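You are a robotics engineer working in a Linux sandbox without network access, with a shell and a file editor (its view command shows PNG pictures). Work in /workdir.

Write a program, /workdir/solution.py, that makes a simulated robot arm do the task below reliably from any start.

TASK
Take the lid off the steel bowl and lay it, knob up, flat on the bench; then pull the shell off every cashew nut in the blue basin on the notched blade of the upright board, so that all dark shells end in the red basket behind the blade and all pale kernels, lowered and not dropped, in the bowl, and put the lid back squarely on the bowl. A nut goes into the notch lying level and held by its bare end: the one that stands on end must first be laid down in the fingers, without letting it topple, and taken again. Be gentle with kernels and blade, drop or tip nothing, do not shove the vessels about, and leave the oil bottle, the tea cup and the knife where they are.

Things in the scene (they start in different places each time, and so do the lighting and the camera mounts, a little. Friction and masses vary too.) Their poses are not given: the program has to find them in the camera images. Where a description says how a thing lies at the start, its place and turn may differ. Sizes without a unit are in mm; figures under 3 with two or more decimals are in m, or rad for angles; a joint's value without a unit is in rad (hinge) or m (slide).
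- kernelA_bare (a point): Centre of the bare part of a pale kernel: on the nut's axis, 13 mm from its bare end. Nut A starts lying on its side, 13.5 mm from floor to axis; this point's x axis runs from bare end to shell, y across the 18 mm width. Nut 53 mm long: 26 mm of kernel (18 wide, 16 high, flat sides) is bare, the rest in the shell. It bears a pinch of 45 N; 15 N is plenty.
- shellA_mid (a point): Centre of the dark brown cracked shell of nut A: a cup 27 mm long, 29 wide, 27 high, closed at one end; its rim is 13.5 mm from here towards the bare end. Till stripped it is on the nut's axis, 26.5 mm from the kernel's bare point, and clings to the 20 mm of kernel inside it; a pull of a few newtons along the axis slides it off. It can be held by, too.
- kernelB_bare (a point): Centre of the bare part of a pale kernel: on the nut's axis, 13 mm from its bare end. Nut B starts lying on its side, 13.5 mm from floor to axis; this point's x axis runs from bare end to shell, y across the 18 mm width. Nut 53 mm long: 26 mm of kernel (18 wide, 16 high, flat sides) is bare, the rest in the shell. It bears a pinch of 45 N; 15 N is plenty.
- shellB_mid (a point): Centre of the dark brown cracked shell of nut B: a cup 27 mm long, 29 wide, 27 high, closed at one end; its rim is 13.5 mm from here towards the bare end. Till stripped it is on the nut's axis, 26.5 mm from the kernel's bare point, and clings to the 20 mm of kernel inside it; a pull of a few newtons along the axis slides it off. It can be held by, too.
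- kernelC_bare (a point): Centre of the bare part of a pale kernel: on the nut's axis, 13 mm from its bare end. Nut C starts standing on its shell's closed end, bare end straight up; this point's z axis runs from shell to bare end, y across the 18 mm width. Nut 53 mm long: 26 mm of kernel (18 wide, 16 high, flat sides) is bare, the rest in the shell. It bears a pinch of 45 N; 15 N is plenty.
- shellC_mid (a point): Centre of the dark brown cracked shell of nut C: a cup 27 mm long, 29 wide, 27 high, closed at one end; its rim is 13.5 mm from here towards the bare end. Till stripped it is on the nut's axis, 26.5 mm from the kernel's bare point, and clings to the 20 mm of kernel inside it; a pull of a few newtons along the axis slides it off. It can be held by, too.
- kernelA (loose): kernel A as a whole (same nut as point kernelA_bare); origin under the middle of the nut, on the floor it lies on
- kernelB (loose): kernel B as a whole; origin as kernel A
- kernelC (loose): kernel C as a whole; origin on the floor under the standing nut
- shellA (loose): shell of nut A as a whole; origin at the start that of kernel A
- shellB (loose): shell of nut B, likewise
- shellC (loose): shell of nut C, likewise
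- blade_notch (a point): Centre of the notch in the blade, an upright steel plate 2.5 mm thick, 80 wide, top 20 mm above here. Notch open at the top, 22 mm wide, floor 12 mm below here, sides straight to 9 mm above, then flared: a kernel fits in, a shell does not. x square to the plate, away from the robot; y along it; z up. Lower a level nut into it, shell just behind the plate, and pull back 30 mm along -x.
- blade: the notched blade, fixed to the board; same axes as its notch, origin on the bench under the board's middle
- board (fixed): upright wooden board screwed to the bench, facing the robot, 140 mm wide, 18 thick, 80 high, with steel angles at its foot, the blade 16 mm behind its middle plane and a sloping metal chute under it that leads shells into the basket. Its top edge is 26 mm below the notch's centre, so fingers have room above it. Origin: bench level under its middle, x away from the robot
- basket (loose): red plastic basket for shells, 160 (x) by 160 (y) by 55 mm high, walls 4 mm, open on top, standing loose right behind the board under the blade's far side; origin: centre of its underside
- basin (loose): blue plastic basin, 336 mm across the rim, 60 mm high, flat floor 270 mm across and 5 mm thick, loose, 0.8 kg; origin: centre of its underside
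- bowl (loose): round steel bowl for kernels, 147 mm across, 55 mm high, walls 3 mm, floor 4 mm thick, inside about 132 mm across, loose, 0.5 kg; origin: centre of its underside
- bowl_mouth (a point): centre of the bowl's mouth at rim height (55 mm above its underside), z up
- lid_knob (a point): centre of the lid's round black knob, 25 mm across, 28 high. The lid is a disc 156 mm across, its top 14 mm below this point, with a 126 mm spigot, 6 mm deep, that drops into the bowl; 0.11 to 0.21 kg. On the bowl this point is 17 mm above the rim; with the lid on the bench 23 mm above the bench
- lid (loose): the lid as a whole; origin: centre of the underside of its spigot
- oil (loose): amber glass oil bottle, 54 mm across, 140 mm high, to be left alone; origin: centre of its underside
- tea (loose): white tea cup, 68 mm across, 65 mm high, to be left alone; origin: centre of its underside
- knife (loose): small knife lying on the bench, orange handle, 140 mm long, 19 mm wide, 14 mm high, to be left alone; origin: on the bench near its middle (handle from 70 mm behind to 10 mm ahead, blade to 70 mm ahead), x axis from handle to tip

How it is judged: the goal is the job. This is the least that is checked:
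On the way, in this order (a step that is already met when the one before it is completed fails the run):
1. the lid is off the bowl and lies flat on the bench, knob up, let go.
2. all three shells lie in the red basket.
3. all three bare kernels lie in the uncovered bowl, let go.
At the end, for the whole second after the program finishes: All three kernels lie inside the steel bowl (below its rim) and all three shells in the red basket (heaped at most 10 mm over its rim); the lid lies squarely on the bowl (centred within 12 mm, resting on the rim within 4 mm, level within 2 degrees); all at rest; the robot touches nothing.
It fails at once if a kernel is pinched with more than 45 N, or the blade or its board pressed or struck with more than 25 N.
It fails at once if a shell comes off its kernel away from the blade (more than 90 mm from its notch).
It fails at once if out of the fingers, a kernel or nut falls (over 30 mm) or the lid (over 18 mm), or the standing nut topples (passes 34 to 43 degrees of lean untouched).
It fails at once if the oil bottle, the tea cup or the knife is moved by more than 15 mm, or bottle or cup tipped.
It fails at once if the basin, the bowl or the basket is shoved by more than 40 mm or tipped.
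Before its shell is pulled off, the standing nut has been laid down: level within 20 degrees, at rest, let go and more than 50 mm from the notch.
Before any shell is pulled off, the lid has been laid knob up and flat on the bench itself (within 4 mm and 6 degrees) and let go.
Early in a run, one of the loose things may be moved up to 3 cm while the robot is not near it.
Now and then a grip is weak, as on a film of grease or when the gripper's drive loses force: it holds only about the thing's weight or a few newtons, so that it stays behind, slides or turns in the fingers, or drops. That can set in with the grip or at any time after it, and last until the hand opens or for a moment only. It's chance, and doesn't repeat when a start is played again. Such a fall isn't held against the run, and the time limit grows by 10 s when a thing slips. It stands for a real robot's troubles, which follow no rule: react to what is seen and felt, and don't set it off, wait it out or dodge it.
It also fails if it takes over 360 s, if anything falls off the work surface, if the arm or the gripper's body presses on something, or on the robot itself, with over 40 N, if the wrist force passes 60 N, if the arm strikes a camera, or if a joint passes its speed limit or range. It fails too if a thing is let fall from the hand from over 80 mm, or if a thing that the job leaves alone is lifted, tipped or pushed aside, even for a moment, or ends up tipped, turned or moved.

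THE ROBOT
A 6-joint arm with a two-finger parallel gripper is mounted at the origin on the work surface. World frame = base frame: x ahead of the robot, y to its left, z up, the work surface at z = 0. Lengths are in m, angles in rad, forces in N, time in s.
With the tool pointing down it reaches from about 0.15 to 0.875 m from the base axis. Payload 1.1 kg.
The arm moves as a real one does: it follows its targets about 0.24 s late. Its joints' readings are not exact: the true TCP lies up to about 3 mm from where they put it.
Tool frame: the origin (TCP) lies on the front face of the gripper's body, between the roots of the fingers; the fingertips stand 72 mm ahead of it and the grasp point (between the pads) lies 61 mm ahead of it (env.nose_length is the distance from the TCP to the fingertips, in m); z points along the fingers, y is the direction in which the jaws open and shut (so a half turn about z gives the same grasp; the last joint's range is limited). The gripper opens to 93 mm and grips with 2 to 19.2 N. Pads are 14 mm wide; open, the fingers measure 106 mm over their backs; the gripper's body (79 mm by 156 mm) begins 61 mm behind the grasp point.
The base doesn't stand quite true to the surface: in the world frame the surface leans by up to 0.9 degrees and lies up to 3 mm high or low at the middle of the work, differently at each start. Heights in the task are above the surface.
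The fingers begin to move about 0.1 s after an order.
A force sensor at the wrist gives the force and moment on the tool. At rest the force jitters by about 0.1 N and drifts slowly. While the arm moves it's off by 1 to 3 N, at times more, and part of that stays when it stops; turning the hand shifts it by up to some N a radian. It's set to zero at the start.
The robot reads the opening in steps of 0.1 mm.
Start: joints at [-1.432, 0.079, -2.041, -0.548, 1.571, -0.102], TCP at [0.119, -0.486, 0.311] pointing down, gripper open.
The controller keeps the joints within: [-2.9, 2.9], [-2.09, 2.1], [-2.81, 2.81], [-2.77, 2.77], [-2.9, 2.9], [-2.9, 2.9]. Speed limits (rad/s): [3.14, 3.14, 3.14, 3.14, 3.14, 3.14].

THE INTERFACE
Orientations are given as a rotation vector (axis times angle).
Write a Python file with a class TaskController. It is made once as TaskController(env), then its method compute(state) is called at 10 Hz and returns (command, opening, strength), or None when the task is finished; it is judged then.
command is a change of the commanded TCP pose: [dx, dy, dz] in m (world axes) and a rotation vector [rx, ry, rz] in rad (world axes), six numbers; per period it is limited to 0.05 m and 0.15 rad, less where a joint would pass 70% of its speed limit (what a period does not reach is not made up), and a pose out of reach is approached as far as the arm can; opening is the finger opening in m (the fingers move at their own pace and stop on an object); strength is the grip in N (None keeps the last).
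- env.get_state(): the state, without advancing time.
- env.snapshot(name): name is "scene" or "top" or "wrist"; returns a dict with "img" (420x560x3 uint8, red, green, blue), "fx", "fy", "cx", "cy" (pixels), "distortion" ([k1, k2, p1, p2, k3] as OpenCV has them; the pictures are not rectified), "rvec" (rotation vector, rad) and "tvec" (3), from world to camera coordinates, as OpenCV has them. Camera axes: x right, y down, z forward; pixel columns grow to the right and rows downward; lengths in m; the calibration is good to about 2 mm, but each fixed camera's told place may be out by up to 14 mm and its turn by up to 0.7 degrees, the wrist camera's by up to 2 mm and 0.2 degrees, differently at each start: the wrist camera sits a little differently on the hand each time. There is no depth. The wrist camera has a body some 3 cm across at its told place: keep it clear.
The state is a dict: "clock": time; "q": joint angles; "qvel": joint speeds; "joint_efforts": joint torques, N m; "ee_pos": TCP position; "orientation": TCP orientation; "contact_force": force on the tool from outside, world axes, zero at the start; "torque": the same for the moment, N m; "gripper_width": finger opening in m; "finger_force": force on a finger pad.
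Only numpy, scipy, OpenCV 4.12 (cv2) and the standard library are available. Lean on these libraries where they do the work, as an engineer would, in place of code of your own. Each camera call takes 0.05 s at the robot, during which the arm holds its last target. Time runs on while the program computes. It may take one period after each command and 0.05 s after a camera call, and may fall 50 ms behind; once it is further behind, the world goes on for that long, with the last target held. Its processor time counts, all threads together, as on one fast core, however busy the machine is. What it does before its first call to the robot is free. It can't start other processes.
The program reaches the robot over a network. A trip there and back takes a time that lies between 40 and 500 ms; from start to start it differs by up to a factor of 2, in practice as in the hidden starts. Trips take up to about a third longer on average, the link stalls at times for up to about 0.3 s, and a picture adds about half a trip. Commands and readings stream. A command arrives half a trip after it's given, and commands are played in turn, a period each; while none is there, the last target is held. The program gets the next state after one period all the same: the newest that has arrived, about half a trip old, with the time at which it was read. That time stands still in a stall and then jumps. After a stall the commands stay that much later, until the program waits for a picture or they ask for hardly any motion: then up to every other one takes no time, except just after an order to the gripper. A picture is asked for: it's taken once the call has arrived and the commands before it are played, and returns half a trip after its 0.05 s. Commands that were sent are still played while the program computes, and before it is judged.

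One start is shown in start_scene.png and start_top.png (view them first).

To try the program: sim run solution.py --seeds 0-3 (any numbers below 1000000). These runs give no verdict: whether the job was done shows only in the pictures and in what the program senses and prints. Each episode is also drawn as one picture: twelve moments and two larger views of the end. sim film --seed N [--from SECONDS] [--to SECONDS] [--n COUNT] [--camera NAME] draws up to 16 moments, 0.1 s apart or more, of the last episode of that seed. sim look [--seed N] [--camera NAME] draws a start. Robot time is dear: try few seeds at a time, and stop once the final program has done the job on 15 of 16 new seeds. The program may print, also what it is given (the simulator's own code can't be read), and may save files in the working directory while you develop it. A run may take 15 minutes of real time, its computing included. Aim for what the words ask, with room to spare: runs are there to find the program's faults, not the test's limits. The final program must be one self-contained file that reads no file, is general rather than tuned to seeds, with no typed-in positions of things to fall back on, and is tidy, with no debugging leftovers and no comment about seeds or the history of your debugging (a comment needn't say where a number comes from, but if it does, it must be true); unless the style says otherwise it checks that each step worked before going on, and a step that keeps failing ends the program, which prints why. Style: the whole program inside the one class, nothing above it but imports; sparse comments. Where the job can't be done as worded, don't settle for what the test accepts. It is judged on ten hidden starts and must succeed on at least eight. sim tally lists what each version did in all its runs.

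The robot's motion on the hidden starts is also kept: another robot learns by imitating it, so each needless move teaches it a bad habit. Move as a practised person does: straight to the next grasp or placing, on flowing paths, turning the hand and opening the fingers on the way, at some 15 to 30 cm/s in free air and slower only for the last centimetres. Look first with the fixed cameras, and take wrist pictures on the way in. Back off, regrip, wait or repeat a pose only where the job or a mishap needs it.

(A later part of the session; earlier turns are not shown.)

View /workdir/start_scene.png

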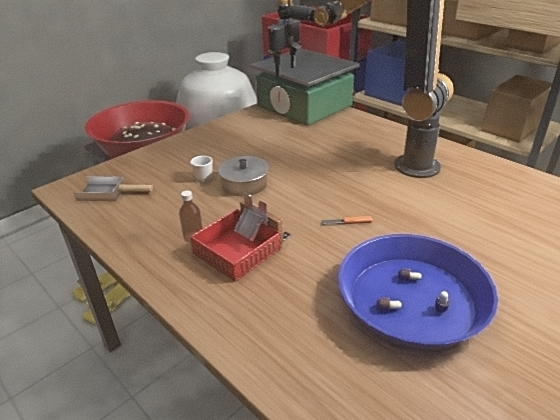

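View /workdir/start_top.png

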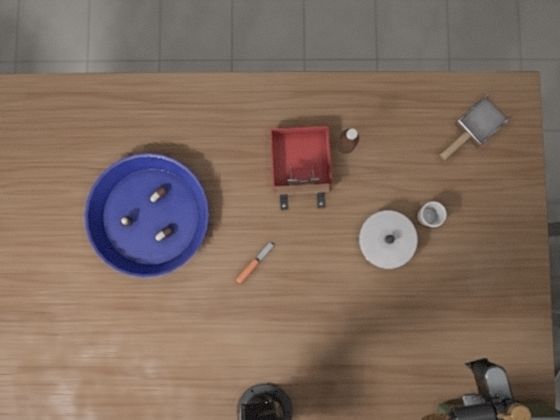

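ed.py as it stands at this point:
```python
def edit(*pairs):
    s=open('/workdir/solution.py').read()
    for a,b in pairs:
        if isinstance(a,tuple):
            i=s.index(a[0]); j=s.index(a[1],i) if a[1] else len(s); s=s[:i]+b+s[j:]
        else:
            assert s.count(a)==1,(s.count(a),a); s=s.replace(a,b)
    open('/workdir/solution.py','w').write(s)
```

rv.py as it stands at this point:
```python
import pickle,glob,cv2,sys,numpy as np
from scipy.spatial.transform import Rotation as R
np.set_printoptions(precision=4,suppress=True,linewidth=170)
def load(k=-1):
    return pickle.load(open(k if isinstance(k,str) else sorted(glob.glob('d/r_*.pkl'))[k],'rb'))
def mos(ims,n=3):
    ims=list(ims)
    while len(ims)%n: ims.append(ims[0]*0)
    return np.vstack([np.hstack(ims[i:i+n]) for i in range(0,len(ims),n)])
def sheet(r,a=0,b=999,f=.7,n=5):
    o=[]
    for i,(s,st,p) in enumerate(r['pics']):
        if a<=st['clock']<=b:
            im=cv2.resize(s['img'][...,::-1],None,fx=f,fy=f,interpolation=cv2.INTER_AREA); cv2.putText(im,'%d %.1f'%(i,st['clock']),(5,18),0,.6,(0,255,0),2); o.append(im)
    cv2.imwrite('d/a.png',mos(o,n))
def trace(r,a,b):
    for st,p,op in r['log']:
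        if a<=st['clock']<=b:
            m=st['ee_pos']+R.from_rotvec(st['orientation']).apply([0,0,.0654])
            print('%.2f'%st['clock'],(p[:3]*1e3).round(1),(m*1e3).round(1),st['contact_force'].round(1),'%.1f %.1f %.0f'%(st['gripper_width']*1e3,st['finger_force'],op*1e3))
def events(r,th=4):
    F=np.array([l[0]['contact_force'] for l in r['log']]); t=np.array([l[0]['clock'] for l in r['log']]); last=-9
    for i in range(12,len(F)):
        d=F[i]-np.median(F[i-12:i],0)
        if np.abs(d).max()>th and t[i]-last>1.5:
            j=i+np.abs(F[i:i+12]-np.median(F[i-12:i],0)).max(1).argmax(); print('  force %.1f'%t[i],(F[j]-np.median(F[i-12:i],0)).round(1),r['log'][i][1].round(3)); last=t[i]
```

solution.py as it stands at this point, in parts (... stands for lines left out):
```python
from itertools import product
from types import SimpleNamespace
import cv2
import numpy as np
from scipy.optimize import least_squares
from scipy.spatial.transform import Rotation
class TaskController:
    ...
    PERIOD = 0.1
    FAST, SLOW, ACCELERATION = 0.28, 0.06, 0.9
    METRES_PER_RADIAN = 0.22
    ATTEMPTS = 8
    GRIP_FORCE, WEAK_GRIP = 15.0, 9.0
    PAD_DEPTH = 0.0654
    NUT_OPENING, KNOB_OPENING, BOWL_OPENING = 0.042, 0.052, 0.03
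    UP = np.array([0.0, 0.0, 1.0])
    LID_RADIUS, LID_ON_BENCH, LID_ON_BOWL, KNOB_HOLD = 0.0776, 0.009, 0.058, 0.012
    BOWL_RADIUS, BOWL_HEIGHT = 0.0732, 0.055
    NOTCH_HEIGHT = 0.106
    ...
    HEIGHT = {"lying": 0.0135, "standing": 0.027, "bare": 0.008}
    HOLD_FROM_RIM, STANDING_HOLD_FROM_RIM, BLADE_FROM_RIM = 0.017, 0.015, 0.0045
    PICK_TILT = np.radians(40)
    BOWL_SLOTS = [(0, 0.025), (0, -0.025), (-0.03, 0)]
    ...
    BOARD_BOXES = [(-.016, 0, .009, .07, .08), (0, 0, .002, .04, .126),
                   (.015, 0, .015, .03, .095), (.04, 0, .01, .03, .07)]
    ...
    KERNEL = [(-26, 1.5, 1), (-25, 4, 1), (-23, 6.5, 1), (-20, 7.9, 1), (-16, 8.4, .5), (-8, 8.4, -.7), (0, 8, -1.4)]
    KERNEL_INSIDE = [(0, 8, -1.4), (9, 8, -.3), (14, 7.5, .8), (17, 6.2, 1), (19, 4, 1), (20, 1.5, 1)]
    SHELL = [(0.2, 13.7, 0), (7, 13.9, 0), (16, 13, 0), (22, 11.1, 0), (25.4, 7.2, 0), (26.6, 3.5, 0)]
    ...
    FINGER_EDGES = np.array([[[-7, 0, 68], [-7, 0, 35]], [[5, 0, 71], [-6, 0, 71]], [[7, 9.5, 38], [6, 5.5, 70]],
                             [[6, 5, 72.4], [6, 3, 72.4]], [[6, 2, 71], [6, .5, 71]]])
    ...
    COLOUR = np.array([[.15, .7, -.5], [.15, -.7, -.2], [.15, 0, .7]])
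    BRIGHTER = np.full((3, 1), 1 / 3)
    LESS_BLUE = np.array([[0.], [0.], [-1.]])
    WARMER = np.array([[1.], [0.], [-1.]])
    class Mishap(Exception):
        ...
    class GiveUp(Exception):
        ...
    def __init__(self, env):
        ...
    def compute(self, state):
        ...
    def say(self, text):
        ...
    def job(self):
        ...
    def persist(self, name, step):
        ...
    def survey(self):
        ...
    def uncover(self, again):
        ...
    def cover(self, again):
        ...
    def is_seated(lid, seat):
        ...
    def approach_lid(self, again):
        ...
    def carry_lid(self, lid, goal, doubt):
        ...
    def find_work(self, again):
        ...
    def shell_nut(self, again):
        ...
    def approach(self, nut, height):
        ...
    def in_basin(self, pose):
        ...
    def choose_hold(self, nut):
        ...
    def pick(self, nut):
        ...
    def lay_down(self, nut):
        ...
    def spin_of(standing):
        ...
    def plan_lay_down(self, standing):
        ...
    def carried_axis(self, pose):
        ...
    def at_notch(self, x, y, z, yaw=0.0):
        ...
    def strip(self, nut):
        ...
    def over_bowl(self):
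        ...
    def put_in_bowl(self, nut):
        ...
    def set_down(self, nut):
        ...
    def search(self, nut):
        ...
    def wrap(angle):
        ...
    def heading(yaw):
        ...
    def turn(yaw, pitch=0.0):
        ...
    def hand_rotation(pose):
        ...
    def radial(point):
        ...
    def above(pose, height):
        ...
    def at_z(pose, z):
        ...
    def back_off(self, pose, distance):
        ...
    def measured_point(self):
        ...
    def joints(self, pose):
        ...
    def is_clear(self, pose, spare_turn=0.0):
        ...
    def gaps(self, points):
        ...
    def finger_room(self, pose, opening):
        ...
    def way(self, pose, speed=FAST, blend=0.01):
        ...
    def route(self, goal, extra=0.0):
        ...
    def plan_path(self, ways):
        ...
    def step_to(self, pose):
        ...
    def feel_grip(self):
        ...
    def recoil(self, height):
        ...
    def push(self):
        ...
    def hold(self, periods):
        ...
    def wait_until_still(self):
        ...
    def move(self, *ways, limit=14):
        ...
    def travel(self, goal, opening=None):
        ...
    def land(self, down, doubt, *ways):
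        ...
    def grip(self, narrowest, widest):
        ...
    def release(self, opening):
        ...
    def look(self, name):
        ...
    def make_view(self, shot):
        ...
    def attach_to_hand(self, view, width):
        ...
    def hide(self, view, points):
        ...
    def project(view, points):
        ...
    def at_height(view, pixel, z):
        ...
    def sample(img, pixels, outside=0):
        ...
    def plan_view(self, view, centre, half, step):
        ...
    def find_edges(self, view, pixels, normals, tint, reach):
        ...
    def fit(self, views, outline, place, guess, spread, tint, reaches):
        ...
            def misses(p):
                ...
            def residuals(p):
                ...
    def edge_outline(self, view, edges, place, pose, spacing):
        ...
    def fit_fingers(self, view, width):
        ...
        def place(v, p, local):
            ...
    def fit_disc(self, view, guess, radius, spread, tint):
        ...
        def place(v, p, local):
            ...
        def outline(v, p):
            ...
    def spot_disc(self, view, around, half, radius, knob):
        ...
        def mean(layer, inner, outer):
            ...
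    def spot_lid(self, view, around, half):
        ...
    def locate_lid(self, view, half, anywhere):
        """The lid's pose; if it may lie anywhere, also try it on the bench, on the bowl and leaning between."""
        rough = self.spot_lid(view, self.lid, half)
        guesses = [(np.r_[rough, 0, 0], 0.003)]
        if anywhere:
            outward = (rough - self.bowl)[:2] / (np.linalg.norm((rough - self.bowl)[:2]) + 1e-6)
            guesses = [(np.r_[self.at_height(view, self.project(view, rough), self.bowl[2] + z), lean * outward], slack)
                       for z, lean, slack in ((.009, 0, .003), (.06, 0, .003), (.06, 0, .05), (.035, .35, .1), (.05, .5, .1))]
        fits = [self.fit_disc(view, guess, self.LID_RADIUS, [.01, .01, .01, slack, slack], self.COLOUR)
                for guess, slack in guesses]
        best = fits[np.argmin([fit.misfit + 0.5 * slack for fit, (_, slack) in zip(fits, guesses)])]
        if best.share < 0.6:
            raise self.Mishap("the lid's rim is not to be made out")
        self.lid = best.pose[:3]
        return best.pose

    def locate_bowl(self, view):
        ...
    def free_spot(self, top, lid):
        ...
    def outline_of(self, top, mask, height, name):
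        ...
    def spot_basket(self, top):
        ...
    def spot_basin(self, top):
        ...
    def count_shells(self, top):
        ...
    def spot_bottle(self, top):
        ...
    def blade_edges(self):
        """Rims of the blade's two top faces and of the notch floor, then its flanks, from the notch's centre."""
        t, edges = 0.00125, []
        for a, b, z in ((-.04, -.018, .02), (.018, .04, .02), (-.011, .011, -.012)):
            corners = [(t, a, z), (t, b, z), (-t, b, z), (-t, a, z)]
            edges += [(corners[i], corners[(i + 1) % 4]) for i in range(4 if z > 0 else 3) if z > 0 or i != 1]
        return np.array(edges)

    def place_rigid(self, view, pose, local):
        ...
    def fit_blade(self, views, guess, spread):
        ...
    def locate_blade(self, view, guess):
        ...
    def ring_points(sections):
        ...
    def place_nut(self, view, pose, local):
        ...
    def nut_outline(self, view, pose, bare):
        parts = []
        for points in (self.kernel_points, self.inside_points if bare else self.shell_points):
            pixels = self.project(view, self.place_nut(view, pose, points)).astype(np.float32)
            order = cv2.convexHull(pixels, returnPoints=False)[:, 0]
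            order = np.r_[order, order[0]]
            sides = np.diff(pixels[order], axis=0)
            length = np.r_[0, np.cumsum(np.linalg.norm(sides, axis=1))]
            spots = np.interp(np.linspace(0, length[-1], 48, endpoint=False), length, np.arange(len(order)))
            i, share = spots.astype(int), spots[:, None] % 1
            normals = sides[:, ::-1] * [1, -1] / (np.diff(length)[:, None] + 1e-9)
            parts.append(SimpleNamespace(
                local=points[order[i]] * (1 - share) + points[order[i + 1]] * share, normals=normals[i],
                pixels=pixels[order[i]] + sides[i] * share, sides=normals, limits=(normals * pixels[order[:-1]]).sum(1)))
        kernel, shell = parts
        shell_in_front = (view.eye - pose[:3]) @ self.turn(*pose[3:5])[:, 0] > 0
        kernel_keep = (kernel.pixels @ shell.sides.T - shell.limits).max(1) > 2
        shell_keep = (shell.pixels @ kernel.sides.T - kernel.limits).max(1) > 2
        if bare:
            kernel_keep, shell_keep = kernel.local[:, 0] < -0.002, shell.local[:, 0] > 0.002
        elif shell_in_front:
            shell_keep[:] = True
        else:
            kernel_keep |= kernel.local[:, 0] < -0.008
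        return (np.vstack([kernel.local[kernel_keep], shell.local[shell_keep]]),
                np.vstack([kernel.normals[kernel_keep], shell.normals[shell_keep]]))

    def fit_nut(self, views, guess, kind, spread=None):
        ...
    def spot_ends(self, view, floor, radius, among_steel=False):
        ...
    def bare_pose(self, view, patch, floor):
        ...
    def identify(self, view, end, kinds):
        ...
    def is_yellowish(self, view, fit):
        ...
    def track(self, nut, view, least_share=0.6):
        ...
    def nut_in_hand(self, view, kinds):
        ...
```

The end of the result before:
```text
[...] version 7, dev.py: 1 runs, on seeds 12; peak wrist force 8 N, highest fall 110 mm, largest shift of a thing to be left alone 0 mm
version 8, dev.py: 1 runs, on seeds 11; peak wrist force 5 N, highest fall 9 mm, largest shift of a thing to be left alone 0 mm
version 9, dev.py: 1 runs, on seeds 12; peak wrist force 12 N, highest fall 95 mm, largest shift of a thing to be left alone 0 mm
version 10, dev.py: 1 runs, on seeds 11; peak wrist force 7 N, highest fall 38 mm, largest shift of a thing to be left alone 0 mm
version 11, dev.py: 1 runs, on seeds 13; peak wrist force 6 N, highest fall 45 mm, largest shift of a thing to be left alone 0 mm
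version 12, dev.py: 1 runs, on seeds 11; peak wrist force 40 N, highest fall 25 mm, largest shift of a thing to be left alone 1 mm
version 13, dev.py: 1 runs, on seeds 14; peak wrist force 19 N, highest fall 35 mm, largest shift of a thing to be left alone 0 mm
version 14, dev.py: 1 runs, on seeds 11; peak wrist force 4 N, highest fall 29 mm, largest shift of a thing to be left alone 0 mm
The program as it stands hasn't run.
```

```bash
cd /workdir && cat > e.py <<'E'
from ed import edit
edit(
("Rims of the blade's two top faces and of the notch floor, then its flanks, from the notch's centre.","Rims of the blade's two top faces and of the notch floor, from the notch's centre."),
("""            guesses = [(np.r_[self.at_height(view, self.project(view, rough), self.bowl[2] + z), lean * outward], slack)
                       for z, lean, slack in ((.009, 0, .003), (.06, 0, .003), (.06, 0, .05), (.035, .35, .1), (.05, .5, .1))]
""","""            rests = (.009, 0, .003), (.06, 0, .003), (.06, 0, .05), (.035, .35, .1), (.05, .5, .1)
            guesses = [(np.r_[self.at_height(view, self.project(view, rough), self.bowl[2] + z), lean * outward], slack)
                       for z, lean, slack in rests]
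"""),
("""                pixels=pixels[order[i]] + sides[i] * share, sides=normals, limits=(normals * pixels[order[:-1]]).sum(1)))
""","""                pixels=pixels[order[i]] + sides[i] * share, sides=normals,
                limits=(normals * pixels[order[:-1]]).sum(1)))
"""),
)
E
python3 e.py; awk 'length>120' solution.py; cat off.py; python3 -c "
from rv import *
r=load('d/r_1799226470841.pkl'); print(r['txt']); print(r['at']); sheet(r,15,999,1,3)"
```

View /workdir/d/a.png

```text
from rv import *
from solution import TaskController as TC
def mk(r):
    T=TC(None); T.state={'clock':0}
    for k in('camera_place','camera_axes','camera_shift','notch','bowl','basin','floor','lid','bench'):
        if k in r['at']: setattr(T,k,r['at'][k])
    return T
def V(T,r,i):
    s,st,p=r['pics'][i]; v=T.make_view(s); v.p=p; v.w=st['gripper_width']; v.t=st['clock']; v.wrist=s['fx']<400
    if v.wrist: T.attach_to_hand(v,v.w)
    return v
def draw(T,v,pts,s=2,half=(70,70)):
    px=T.project(v,pts); c=px.mean(0)
    im=cv2.resize(cv2.getRectSubPix(v.img.clip(0,255).astype('uint8'),(2*half[0],2*half[1]),tuple(map(float,c))),None,fx=s,fy=s,interpolation=cv2.INTER_CUBIC)[...,::-1].copy()
    for u in (px-c+half)*s-.5: cv2.circle(im,tuple(np.round(u).astype(int)),1,(0,255,0),-1)
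    return im
[(7.7583, 'taking the lid off: ok'), (10.1917, 'finding the blade and the nuts: ok'), (22.6, 'shelling a nut: ok'), (33.9833, 'INJECT [ 0.5759 -0.0287  0.1061  0.0819  0.    ]'), (34.975, 'shelling a nut: it slipped out of the fingers'), (37.2833, 'giving up: the nut lies where the hand cannot get at it')]
{'kernel_points': array([[-0.026 ,  0.0015,  0.    ,  0.001 ],
       [-0.026 ,  0.0014,  0.0004,  0.001 ],
       [-0.026 ,  0.0013,  0.0007,  0.001 ],
       [-0.026 ,  0.0011,  0.0011,  0.001 ],
       [-0.026 ,  0.0008,  0.0013,  0.001 ],
       [-0.026 ,  0.0004,  0.0014,  0.001 ],
       [-0.026 ,  0.    ,  0.0015,  0.001 ],
       [-0.026 , -0.0004,  0.0014,  0.001 ],
       [-0.026 , -0.0007,  0.0013,  0.001 ],
       [-0.026 , -0.0011,  0.0011,  0.001 ],
       [-0.026 , -0.0013,  0.0008,  0.001 ],
       [-0.026 , -0.0014,  0.0004,  0.001 ],
       [-0.026 , -0.0015,  0.    ,  0.001 ],
       [-0.026 , -0.0014, -0.0004,  0.001 ],
       [-0.026 , -0.0013, -0.0007,  0.001 ],
       [-0.026 , -0.0011, -0.0011,  0.001 ],
       [-0.026 , -0.0008, -0.0013,  0.001 ],
       [-0.026 , -0.0004, -0.0014,  0.001 ],
       [-0.026 , -0.    , -0.0015,  0.001 ],
       [-0.026 ,  0.0004, -0.0014,  0.001 ],
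       [-0.026 ,  0.0007, -0.0013,  0.001 ],
       [-0.026 ,  0.0011, -0.0011,  0.001 ],
       [-0.026 ,  0.0013, -0.0008,  0.001 ],
       [-0.026 ,  0.0014, -0.0004,  0.001 ],
       [-0.025 ,  0.004 ,  0.    ,  0.001 ],
       [-0.025 ,  0.0039,  0.001 ,  0.001 ],
       [-0.025 ,  0.0035,  0.002 ,  0.001 ],
       [-0.025 ,  0.0028,  0.0028,  0.001 ],
       [-0.025 ,  0.002 ,  0.0035,  0.001 ],
       [-0.025 ,  0.001 ,  0.0039,  0.001 ],
       [-0.025 ,  0.    ,  0.004 ,  0.001 ],
       [-0.025 , -0.001 ,  0.0039,  0.001 ],
       [-0.025 , -0.002 ,  0.0035,  0.001 ],
       [-0.025 , -0.0028,  0.0028,  0.001 ],
       [-0.025 , -0.0035,  0.002 ,  0.001 ],
       [-0.025 , -0.0039,  0.001 ,  0.001 ],
       [-0.025 , -0.004 ,  0.    ,  0.001 ],
       [-0.025 , -0.0039, -0.001 ,  0.001 ],
       [-0.025 , -0.0035, -0.002 ,  0.001 ],
       [-0.025 , -0.0028, -0.0028,  0.001 ],
       [-0.025 , -0.002 , -0.0035,  0.001 ],
       [-0.025 , -0.001 , -0.0039,  0.001 ],
       [-0.025 , -0.    , -0.004 ,  0.001 ],
       [-0.025 ,  0.001 , -0.0039,  0.001 ],
       [-0.025 ,  0.002 , -0.0035,  0.001 ],
       [-0.025 ,  0.0028, -0.0028,  0.001 ],
       [-0.025 ,  0.0035, -0.002 ,  0.001 ],
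       [-0.025 ,  0.0039, -0.001 ,  0.001 ],
       [-0.023 ,  0.0065,  0.    ,  0.001 ],
       [-0.023 ,  0.0063,  0.0017,  0.001 ],
       [-0.023 ,  0.0056,  0.0032,  0.001 ],
       [-0.023 ,  0.0046,  0.0046,  0.001 ],
       [-0.023 ,  0.0033,  0.0056,  0.001 ],
       [-0.023 ,  0.0017,  0.0063,  0.001 ],
       [-0.023 ,  0.    ,  0.0065,  0.001 ],
       [-0.023 , -0.0017,  0.0063,  0.001 ],
       [-0.023 , -0.0032,  0.0056,  0.001 ],
       [-0.023 , -0.0046,  0.0046,  0.001 ],
       [-0.023 , -0.0056,  0.0033,  0.001 ],
       [-0.023 , -0.0063,  0.0017,  0.001 ],
       [-0.023 , -0.0065,  0.    ,  0.001 ],
       [-0.023 , -0.0063, -0.0017,  0.001 ],
       [-0.023 , -0.0056, -0.0032,  0.001 ],
       [-0.023 , -0.0046, -0.0046,  0.001 ],
       [-0.023 , -0.0033, -0.0056,  0.001 ],
       [-0.023 , -0.0017, -0.0063,  0.001 ],
       [-0.023 , -0.    , -0.0065,  0.001 ],
       [-0.023 ,  0.0017, -0.0063,  0.001 ],
       [-0.023 ,  0.0032, -0.0056,  0.001 ],
       [-0.023 ,  0.0046, -0.0046,  0.001 ],
       [-0.023 ,  0.0056, -0.0033,  0.001 ],
       [-0.023 ,  0.0063, -0.0017,  0.001 ],
       [-0.02  ,  0.0079,  0.    ,  0.001 ],
       [-0.02  ,  0.0076,  0.002 ,  0.001 ],
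       [-0.02  ,  0.0068,  0.0039,  0.001 ],
       [-0.02  ,  0.0056,  0.0056,  0.001 ],
       [-0.02  ,  0.004 ,  0.0068,  0.001 ],
       [-0.02  ,  0.002 ,  0.0076,  0.001 ],
       [-0.02  ,  0.    ,  0.0079,  0.001 ],
       [-0.02  , -0.002 ,  0.0076,  0.001 ],
       [-0.02  , -0.0039,  0.0068,  0.001 ],
       [-0.02  , -0.0056,  0.0056,  0.001 ],
       [-0.02  , -0.0068,  0.004 ,  0.001 ],
       [-0.02  , -0.0076,  0.002 ,  0.001 ],
       [-0.02  , -0.0079,  0.    ,  0.001 ],
       [-0.02  , -0.0076, -0.002 ,  0.001 ],
       [-0.02  , -0.0068, -0.0039,  0.001 ],
       [-0.02  , -0.0056, -0.0056,  0.001 ],
       [-0.02  , -0.004 , -0.0068,  0.001 ],
       [-0.02  , -0.002 , -0.0076,  0.001 ],
       [-0.02  , -0.    , -0.0079,  0.001 ],
       [-0.02  ,  0.002 , -0.0076,  0.001 ],
       [-0.02  ,  0.0039, -0.0068,  0.001 ],
       [-0.02  ,  0.0056, -0.0056,  0.001 ],
       [-0.02  ,  0.0068, -0.004 ,  0.001 ],
       [-0.02  ,  0.0076, -0.002 ,  0.001 ],
       [-0.016 ,  0.0084,  0.    ,  0.0005],
       [-0.016 ,  0.0081,  0.0022,  0.0005],
       [-0.016 ,  0.0073,  0.0042,  0.0005],
       [-0.016 ,  0.0059,  0.0059,  0.0005],
       [-0.016 ,  0.0042,  0.0073,  0.0005],
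       [-0.016 ,  0.0022,  0.0081,  0.0005],
       [-0.016 ,  0.    ,  0.0084,  0.0005],
       [-0.016 , -0.0022,  0.0081,  0.0005],
       [-0.016 , -0.0042,  0.0073,  0.0005],
       [-0.016 , -0.0059,  0.0059,  0.0005],
       [-0.016 , -0.0073,  0.0042,  0.0005],
       [-0.016 , -0.0081,  0.0022,  0.0005],
       [-0.016 , -0.0084,  0.    ,  0.0005],
       [-0.016 , -0.0081, -0.0022,  0.0005],
       [-0.016 , -0.0073, -0.0042,  0.0005],
       [-0.016 , -0.0059, -0.0059,  0.0005],
       [-0.016 , -0.0042, -0.0073,  0.0005],
       [-0.016 , -0.0022, -0.0081,  0.0005],
       [-0.016 , -0.    , -0.0084,  0.0005],
       [-0.016 ,  0.0022, -0.0081,  0.0005],
       [-0.016 ,  0.0042, -0.0073,  0.0005],
       [-0.016 ,  0.0059, -0.0059,  0.0005],
       [-0.016 ,  0.0073, -0.0042,  0.0005],
       [-0.016 ,  0.0081, -0.0022,  0.0005],
       [-0.008 ,  0.0084,  0.    , -0.0007],
       [-0.008 ,  0.0081,  0.0022, -0.0007],
       [-0.008 ,  0.0073,  0.0042, -0.0007],
       [-0.008 ,  0.0059,  0.0059, -0.0007],
       [-0.008 ,  0.0042,  0.0073, -0.0007],
       [-0.008 ,  0.0022,  0.0081, -0.0007],
       [-0.008 ,  0.    ,  0.0084, -0.0007],
       [-0.008 , -0.0022,  0.0081, -0.0007],
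       [-0.008 , -0.0042,  0.0073, -0.0007],
       [-0.008 , -0.0059,  0.0059, -0.0007],
       [-0.008 , -0.0073,  0.0042, -0.0007],
       [-0.008 , -0.0081,  0.0022, -0.0007],
       [-0.008 , -0.0084,  0.    , -0.0007],
       [-0.008 , -0.0081, -0.0022, -0.0007],
       [-0.008 , -0.0073, -0.0042, -0.0007],
       [-0.008 , -0.0059, -0.0059, -0.0007],
       [-0.008 , -0.0042, -0.0073, -0.0007],
       [-0.008 , -0.0022, -0.0081, -0.0007],
       [-0.008 , -0.    , -0.0084, -0.0007],
       [-0.008 ,  0.0022, -0.0081, -0.0007],
       [-0.008 ,  0.0042, -0.0073, -0.0007],
       [-0.008 ,  0.0059, -0.0059, -0.0007],
       [-0.008 ,  0.0073, -0.0042, -0.0007],
       [-0.008 ,  0.0081, -0.0022, -0.0007],
       [ 0.    ,  0.008 ,  0.    , -0.0014],
       [ 0.    ,  0.0077,  0.0021, -0.0014],
       [ 0.    ,  0.0069,  0.004 , -0.0014],
       [ 0.    ,  0.0057,  0.0057, -0.0014],
       [ 0.    ,  0.004 ,  0.0069, -0.0014],
       [ 0.    ,  0.0021,  0.0077, -0.0014],
       [ 0.    ,  0.    ,  0.008 , -0.0014],
       [ 0.    , -0.0021,  0.0077, -0.0014],
       [ 0.    , -0.004 ,  0.0069, -0.0014],
       [ 0.    , -0.0057,  0.0057, -0.0014],
       [ 0.    , -0.0069,  0.004 , -0.0014],
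       [ 0.    , -0.0077,  0.0021, -0.0014],
       [ 0.    , -0.008 ,  0.    , -0.0014],
       [ 0.    , -0.0077, -0.0021, -0.0014],
       [ 0.    , -0.0069, -0.004 , -0.0014],
       [ 0.    , -0.0057, -0.0057, -0.0014],
       [ 0.    , -0.004 , -0.0069, -0.0014],
       [ 0.    , -0.0021, -0.0077, -0.0014],
       [ 0.    , -0.    , -0.008 , -0.0014],
       [ 0.    ,  0.0021, -0.0077, -0.0014],
       [ 0.    ,  0.004 , -0.0069, -0.0014],
       [ 0.    ,  0.0057, -0.0057, -0.0014],
       [ 0.    ,  0.0069, -0.004 , -0.0014],
       [ 0.    ,  0.0077, -0.0021, -0.0014]]), 'shell_points': array([[ 0.0002,  0.0137,  0.    ,  0.    ],
       [ 0.0002,  0.0132,  0.0035,  0.    ],
       [ 0.0002,  0.0119,  0.0068,  0.    ],
       [ 0.0002,  0.0097,  0.0097,  0.    ],
       [ 0.0002,  0.0069,  0.0119,  0.    ],
       [ 0.0002,  0.0035,  0.0132,  0.    ],
       [ 0.0002,  0.    ,  0.0137,  0.    ],
       [ 0.0002, -0.0035,  0.0132,  0.    ],
       [ 0.0002, -0.0068,  0.0119,  0.    ],
       [ 0.0002, -0.0097,  0.0097,  0.    ],
       [ 0.0002, -0.0119,  0.0069,  0.    ],
       [ 0.0002, -0.0132,  0.0035,  0.    ],
       [ 0.0002, -0.0137,  0.    ,  0.    ],
       [ 0.0002, -0.0132, -0.0035,  0.    ],
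       [ 0.0002, -0.0119, -0.0068,  0.    ],
       [ 0.0002, -0.0097, -0.0097,  0.    ],
       [ 0.0002, -0.0069, -0.0119,  0.    ],
       [ 0.0002, -0.0035, -0.0132,  0.    ],
       [ 0.0002, -0.    , -0.0137,  0.    ],
       [ 0.0002,  0.0035, -0.0132,  0.    ],
       [ 0.0002,  0.0068, -0.0119,  0.    ],
       [ 0.0002,  0.0097, -0.0097,  0.    ],
       [ 0.0002,  0.0119, -0.0069,  0.    ],
       [ 0.0002,  0.0132, -0.0035,  0.    ],
       [ 0.007 ,  0.0139,  0.    ,  0.    ],
       [ 0.007 ,  0.0134,  0.0036,  0.    ],
       [ 0.007 ,  0.012 ,  0.0069,  0.    ],
       [ 0.007 ,  0.0098,  0.0098,  0.    ],
       [ 0.007 ,  0.007 ,  0.012 ,  0.    ],
       [ 0.007 ,  0.0036,  0.0134,  0.    ],
       [ 0.007 ,  0.    ,  0.0139,  0.    ],
       [ 0.007 , -0.0036,  0.0134,  0.    ],
       [ 0.007 , -0.0069,  0.012 ,  0.    ],
       [ 0.007 , -0.0098,  0.0098,  0.    ],
       [ 0.007 , -0.012 ,  0.007 ,  0.    ],
       [ 0.007 , -0.0134,  0.0036,  0.    ],
       [ 0.007 , -0.0139,  0.    ,  0.    ],
       [ 0.007 , -0.0134, -0.0036,  0.    ],
       [ 0.007 , -0.012 , -0.0069,  0.    ],
       [ 0.007 , -0.0098, -0.0098,  0.    ],
       [ 0.007 , -0.007 , -0.012 ,  0.    ],
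       [ 0.007 , -0.0036, -0.0134,  0.    ],
       [ 0.007 , -0.    , -0.0139,  0.    ],
       [ 0.007 ,  0.0036, -0.0134,  0.    ],
       [ 0.007 ,  0.0069, -0.012 ,  0.    ],
       [ 0.007 ,  0.0098, -0.0098,  0.    ],
       [ 0.007 ,  0.012 , -0.007 ,  0.    ],
       [ 0.007 ,  0.0134, -0.0036,  0.    ],
       [ 0.016 ,  0.013 ,  0.    ,  0.    ],
       [ 0.016 ,  0.0126,  0.0034,  0.    ],
       [ 0.016 ,  0.0113,  0.0065,  0.    ],
       [ 0.016 ,  0.0092,  0.0092,  0.    ],
       [ 0.016 ,  0.0065,  0.0113,  0.    ],
       [ 0.016 ,  0.0034,  0.0126,  0.    ],
       [ 0.016 ,  0.    ,  0.013 ,  0.    ],
       [ 0.016 , -0.0034,  0.0126,  0.    ],
       [ 0.016 , -0.0065,  0.0113,  0.    ],
       [ 0.016 , -0.0092,  0.0092,  0.    ],
       [ 0.016 , -0.0113,  0.0065,  0.    ],
       [ 0.016 , -0.0126,  0.0034,  0.    ],
       [ 0.016 , -0.013 ,  0.    ,  0.    ],
       [ 0.016 , -0.0126, -0.0034,  0.    ],
       [ 0.016 , -0.0113, -0.0065,  0.    ],
       [ 0.016 , -0.0092, -0.0092,  0.    ],
       [ 0.016 , -0.0065, -0.0113,  0.    ],
       [ 0.016 , -0.0034, -0.0126,  0.    ],
       [ 0.016 , -0.    , -0.013 ,  0.    ],
       [ 0.016 ,  0.0034, -0.0126,  0.    ],
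       [ 0.016 ,  0.0065, -0.0113,  0.    ],
       [ 0.016 ,  0.0092, -0.0092,  0.    ],
       [ 0.016 ,  0.0113, -0.0065,  0.    ],
       [ 0.016 ,  0.0126, -0.0034,  0.    ],
       [ 0.022 ,  0.0111,  0.    ,  0.    ],
       [ 0.022 ,  0.0107,  0.0029,  0.    ],
       [ 0.022 ,  0.0096,  0.0055,  0.    ],
       [ 0.022 ,  0.0078,  0.0078,  0.    ],
       [ 0.022 ,  0.0056,  0.0096,  0.    ],
       [ 0.022 ,  0.0029,  0.0107,  0.    ],
       [ 0.022 ,  0.    ,  0.0111,  0.    ],
       [ 0.022 , -0.0029,  0.0107,  0.    ],
       [ 0.022 , -0.0055,  0.0096,  0.    ],
       [ 0.022 , -0.0078,  0.0078,  0.    ],
       [ 0.022 , -0.0096,  0.0056,  0.    ],
       [ 0.022 , -0.0107,  0.0029,  0.    ],
       [ 0.022 , -0.0111,  0.    ,  0.    ],
       [ 0.022 , -0.0107, -0.0029,  0.    ],
       [ 0.022 , -0.0096, -0.0055,  0.    ],
       [ 0.022 , -0.0078, -0.0078,  0.    ],
       [ 0.022 , -0.0056, -0.0096,  0.    ],
       [ 0.022 , -0.0029, -0.0107,  0.    ],
       [ 0.022 , -0.    , -0.0111,  0.    ],
       [ 0.022 ,  0.0029, -0.0107,  0.    ],
       [ 0.022 ,  0.0055, -0.0096,  0.    ],
       [ 0.022 ,  0.0078, -0.0078,  0.    ],
       [ 0.022 ,  0.0096, -0.0056,  0.    ],
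       [ 0.022 ,  0.0107, -0.0029,  0.    ],
       [ 0.0254,  0.0072,  0.    ,  0.    ],
       [ 0.0254,  0.007 ,  0.0019,  0.    ],
       [ 0.0254,  0.0062,  0.0036,  0.    ],
       [ 0.0254,  0.0051,  0.0051,  0.    ],
       [ 0.0254,  0.0036,  0.0062,  0.    ],
       [ 0.0254,  0.0019,  0.007 ,  0.    ],
       [ 0.0254,  0.    ,  0.0072,  0.    ],
       [ 0.0254, -0.0019,  0.007 ,  0.    ],
       [ 0.0254, -0.0036,  0.0062,  0.    ],
       [ 0.0254, -0.0051,  0.0051,  0.    ],
       [ 0.0254, -0.0062,  0.0036,  0.    ],
       [ 0.0254, -0.007 ,  0.0019,  0.    ],
       [ 0.0254, -0.0072,  0.    ,  0.    ],
       [ 0.0254, -0.007 , -0.0019,  0.    ],
       [ 0.0254, -0.0062, -0.0036,  0.    ],
       [ 0.0254, -0.0051, -0.0051,  0.    ],
       [ 0.0254, -0.0036, -0.0062,  0.    ],
       [ 0.0254, -0.0019, -0.007 ,  0.    ],
       [ 0.0254, -0.    , -0.0072,  0.    ],
       [ 0.0254,  0.0019, -0.007 ,  0.    ],
       [ 0.0254,  0.0036, -0.0062,  0.    ],
       [ 0.0254,  0.0051, -0.0051,  0.    ],
       [ 0.0254,  0.0062, -0.0036,  0.    ],
       [ 0.0254,  0.007 , -0.0019,  0.    ],
       [ 0.0266,  0.0035,  0.    ,  0.    ],
       [ 0.0266,  0.0034,  0.0009,  0.    ],
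       [ 0.0266,  0.003 ,  0.0017,  0.    ],
       [ 0.0266,  0.0025,  0.0025,  0.    ],
       [ 0.0266,  0.0018,  0.003 ,  0.    ],
       [ 0.0266,  0.0009,  0.0034,  0.    ],
       [ 0.0266,  0.    ,  0.0035,  0.    ],
       [ 0.0266, -0.0009,  0.0034,  0.    ],
       [ 0.0266, -0.0017,  0.003 ,  0.    ],
       [ 0.0266, -0.0025,  0.0025,  0.    ],
       [ 0.0266, -0.003 ,  0.0018,  0.    ],
       [ 0.0266, -0.0034,  0.0009,  0.    ],
       [ 0.0266, -0.0035,  0.    ,  0.    ],
       [ 0.0266, -0.0034, -0.0009,  0.    ],
       [ 0.0266, -0.003 , -0.0017,  0.    ],
       [ 0.0266, -0.0025, -0.0025,  0.    ],
       [ 0.0266, -0.0018, -0.003 ,  0.    ],
       [ 0.0266, -0.0009, -0.0034,  0.    ],
       [ 0.0266, -0.    , -0.0035,  0.    ],
       [ 0.0266,  0.0009, -0.0034,  0.    ],
       [ 0.0266,  0.0017, -0.003 ,  0.    ],
       [ 0.0266,  0.0025, -0.0025,  0.    ],
       [ 0.0266,  0.003 , -0.0018,  0.    ],
       [ 0.0266,  0.0034, -0.0009,  0.    ]]), 'inside_points': array([[ 0.    ,  0.008 ,  0.    , -0.0014],
       [ 0.    ,  0.0077,  0.0021, -0.0014],
       [ 0.    ,  0.0069,  0.004 , -0.0014],
       [ 0.    ,  0.0057,  0.0057, -0.0014],
       [ 0.    ,  0.004 ,  0.0069, -0.0014],
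       [ 0.    ,  0.0021,  0.0077, -0.0014],
       [ 0.    ,  0.    ,  0.008 , -0.0014],
       [ 0.    , -0.0021,  0.0077, -0.0014],
       [ 0.    , -0.004 ,  0.0069, -0.0014],
       [ 0.    , -0.0057,  0.0057, -0.0014],
       [ 0.    , -0.0069,  0.004 , -0.0014],
       [ 0.    , -0.0077,  0.0021, -0.0014],
       [ 0.    , -0.008 ,  0.    , -0.0014],
       [ 0.    , -0.0077, -0.0021, -0.0014],
       [ 0.    , -0.0069, -0.004 , -0.0014],
       [ 0.    , -0.0057, -0.0057, -0.0014],
       [ 0.    , -0.004 , -0.0069, -0.0014],
       [ 0.    , -0.0021, -0.0077, -0.0014],
       [ 0.    , -0.    , -0.008 , -0.0014],
       [ 0.    ,  0.0021, -0.0077, -0.0014],
       [ 0.    ,  0.004 , -0.0069, -0.0014],
       [ 0.    ,  0.0057, -0.0057, -0.0014],
       [ 0.    ,  0.0069, -0.004 , -0.0014],
       [ 0.    ,  0.0077, -0.0021, -0.0014],
       [ 0.009 ,  0.008 ,  0.    , -0.0003],
       [ 0.009 ,  0.0077,  0.0021, -0.0003],
       [ 0.009 ,  0.0069,  0.004 , -0.0003],
       [ 0.009 ,  0.0057,  0.0057, -0.0003],
       [ 0.009 ,  0.004 ,  0.0069, -0.0003],
       [ 0.009 ,  0.0021,  0.0077, -0.0003],
       [ 0.009 ,  0.    ,  0.008 , -0.0003],
       [ 0.009 , -0.0021,  0.0077, -0.0003],
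       [ 0.009 , -0.004 ,  0.0069, -0.0003],
       [ 0.009 , -0.0057,  0.0057, -0.0003],
       [ 0.009 , -0.0069,  0.004 , -0.0003],
       [ 0.009 , -0.0077,  0.0021, -0.0003],
       [ 0.009 , -0.008 ,  0.    , -0.0003],
       [ 0.009 , -0.0077, -0.0021, -0.0003],
       [ 0.009 , -0.0069, -0.004 , -0.0003],
       [ 0.009 , -0.0057, -0.0057, -0.0003],
       [ 0.009 , -0.004 , -0.0069, -0.0003],
       [ 0.009 , -0.0021, -0.0077, -0.0003],
       [ 0.009 , -0.    , -0.008 , -0.0003],
       [ 0.009 ,  0.0021, -0.0077, -0.0003],
       [ 0.009 ,  0.004 , -0.0069, -0.0003],
       [ 0.009 ,  0.0057, -0.0057, -0.0003],
       [ 0.009 ,  0.0069, -0.004 , -0.0003],
       [ 0.009 ,  0.0077, -0.0021, -0.0003],
       [ 0.014 ,  0.0075,  0.    ,  0.0008],
       [ 0.014 ,  0.0072,  0.0019,  0.0008],
       [ 0.014 ,  0.0065,  0.0037,  0.0008],
       [ 0.014 ,  0.0053,  0.0053,  0.0008],
       [ 0.014 ,  0.0038,  0.0065,  0.0008],
       [ 0.014 ,  0.0019,  0.0072,  0.0008],
       [ 0.014 ,  0.    ,  0.0075,  0.0008],
       [ 0.014 , -0.0019,  0.0072,  0.0008],
       [ 0.014 , -0.0037,  0.0065,  0.0008],
       [ 0.014 , -0.0053,  0.0053,  0.0008],
       [ 0.014 , -0.0065,  0.0038,  0.0008],
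       [ 0.014 , -0.0072,  0.0019,  0.0008],
       [ 0.014 , -0.0075,  0.    ,  0.0008],
       [ 0.014 , -0.0072, -0.0019,  0.0008],
       [ 0.014 , -0.0065, -0.0037,  0.0008],
       [ 0.014 , -0.0053, -0.0053,  0.0008],
       [ 0.014 , -0.0038, -0.0065,  0.0008],
       [ 0.014 , -0.0019, -0.0072,  0.0008],
       [ 0.014 , -0.    , -0.0075,  0.0008],
       [ 0.014 ,  0.0019, -0.0072,  0.0008],
       [ 0.014 ,  0.0037, -0.0065,  0.0008],
       [ 0.014 ,  0.0053, -0.0053,  0.0008],
       [ 0.014 ,  0.0065, -0.0038,  0.0008],
       [ 0.014 ,  0.0072, -0.0019,  0.0008],
       [ 0.017 ,  0.0062,  0.    ,  0.001 ],
       [ 0.017 ,  0.006 ,  0.0016,  0.001 ],
       [ 0.017 ,  0.0054,  0.0031,  0.001 ],
       [ 0.017 ,  0.0044,  0.0044,  0.001 ],
       [ 0.017 ,  0.0031,  0.0054,  0.001 ],
       [ 0.017 ,  0.0016,  0.006 ,  0.001 ],
       [ 0.017 ,  0.    ,  0.0062,  0.001 ],
       [ 0.017 , -0.0016,  0.006 ,  0.001 ],
       [ 0.017 , -0.0031,  0.0054,  0.001 ],
       [ 0.017 , -0.0044,  0.0044,  0.001 ],
       [ 0.017 , -0.0054,  0.0031,  0.001 ],
       [ 0.017 , -0.006 ,  0.0016,  0.001 ],
       [ 0.017 , -0.0062,  0.    ,  0.001 ],
       [ 0.017 , -0.006 , -0.0016,  0.001 ],
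       [ 0.017 , -0.0054, -0.0031,  0.001 ],
       [ 0.017 , -0.0044, -0.0044,  0.001 ],
       [ 0.017 , -0.0031, -0.0054,  0.001 ],
       [ 0.017 , -0.0016, -0.006 ,  0.001 ],
       [ 0.017 , -0.    , -0.0062,  0.001 ],
       [ 0.017 ,  0.0016, -0.006 ,  0.001 ],
       [ 0.017 ,  0.0031, -0.0054,  0.001 ],
       [ 0.017 ,  0.0044, -0.0044,  0.001 ],
       [ 0.017 ,  0.0054, -0.0031,  0.001 ],
       [ 0.017 ,  0.006 , -0.0016,  0.001 ],
       [ 0.019 ,  0.004 ,  0.    ,  0.001 ],
       [ 0.019 ,  0.0039,  0.001 ,  0.001 ],
       [ 0.019 ,  0.0035,  0.002 ,  0.001 ],
       [ 0.019 ,  0.0028,  0.0028,  0.001 ],
       [ 0.019 ,  0.002 ,  0.0035,  0.001 ],
       [ 0.019 ,  0.001 ,  0.0039,  0.001 ],
       [ 0.019 ,  0.    ,  0.004 ,  0.001 ],
       [ 0.019 , -0.001 ,  0.0039,  0.001 ],
       [ 0.019 , -0.002 ,  0.0035,  0.001 ],
       [ 0.019 , -0.0028,  0.0028,  0.001 ],
       [ 0.019 , -0.0035,  0.002 ,  0.001 ],
       [ 0.019 , -0.0039,  0.001 ,  0.001 ],
       [ 0.019 , -0.004 ,  0.    ,  0.001 ],
       [ 0.019 , -0.0039, -0.001 ,  0.001 ],
       [ 0.019 , -0.0035, -0.002 ,  0.001 ],
       [ 0.019 , -0.0028, -0.0028,  0.001 ],
       [ 0.019 , -0.002 , -0.0035,  0.001 ],
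       [ 0.019 , -0.001 , -0.0039,  0.001 ],
       [ 0.019 , -0.    , -0.004 ,  0.001 ],
       [ 0.019 ,  0.001 , -0.0039,  0.001 ],
       [ 0.019 ,  0.002 , -0.0035,  0.001 ],
       [ 0.019 ,  0.0028, -0.0028,  0.001 ],
       [ 0.019 ,  0.0035, -0.002 ,  0.001 ],
       [ 0.019 ,  0.0039, -0.001 ,  0.001 ],
       [ 0.02  ,  0.0015,  0.    ,  0.001 ],
       [ 0.02  ,  0.0014,  0.0004,  0.001 ],
       [ 0.02  ,  0.0013,  0.0007,  0.001 ],
       [ 0.02  ,  0.0011,  0.0011,  0.001 ],
       [ 0.02  ,  0.0008,  0.0013,  0.001 ],
       [ 0.02  ,  0.0004,  0.0014,  0.001 ],
       [ 0.02  ,  0.    ,  0.0015,  0.001 ],
       [ 0.02  , -0.0004,  0.0014,  0.001 ],
       [ 0.02  , -0.0007,  0.0013,  0.001 ],
       [ 0.02  , -0.0011,  0.0011,  0.001 ],
       [ 0.02  , -0.0013,  0.0008,  0.001 ],
       [ 0.02  , -0.0014,  0.0004,  0.001 ],
       [ 0.02  , -0.0015,  0.    ,  0.001 ],
       [ 0.02  , -0.0014, -0.0004,  0.001 ],
       [ 0.02  , -0.0013, -0.0007,  0.001 ],
       [ 0.02  , -0.0011, -0.0011,  0.001 ],
       [ 0.02  , -0.0008, -0.0013,  0.001 ],
       [ 0.02  , -0.0004, -0.0014,  0.001 ],
       [ 0.02  , -0.    , -0.0015,  0.001 ],
       [ 0.02  ,  0.0004, -0.0014,  0.001 ],
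       [ 0.02  ,  0.0007, -0.0013,  0.001 ],
       [ 0.02  ,  0.0011, -0.0011,  0.001 ],
       [ 0.02  ,  0.0013, -0.0008,  0.001 ],
       [ 0.02  ,  0.0014, -0.0004,  0.001 ]]), 'camera_shift': array([ 0.0017, -0.0013, -0.0003]), 'opening': 0.09, 'bowl': array([ 0.5233, -0.3693, -0.0024]), 'forces_clock': 37.2833, 'camera_place': array([ 0.0843,  0.0071, -0.0702]), 'camera_axes': array([[ 0.0005, -0.9476, -0.3194],
       [ 1.    ,  0.0002,  0.0011],
       [-0.001 , -0.3194,  0.9476]]), 'pose': array([ 0.6952, -0.0105,  0.1723, -0.0151,  0.    ]), 'lid': array([ 0.3233, -0.3733,  0.0056]), 'lid_way': array([-0.2  , -0.004,  0.   ]), 'notch': array([ 0.5963, -0.0249,  0.1061,  0.1448]), 'bench': np.float64(-0.0006900064757515145), 'basin': array([0.5445, 0.3058, 0.    ]), 'floor': np.float64(-0.0007133310727685371)}
```

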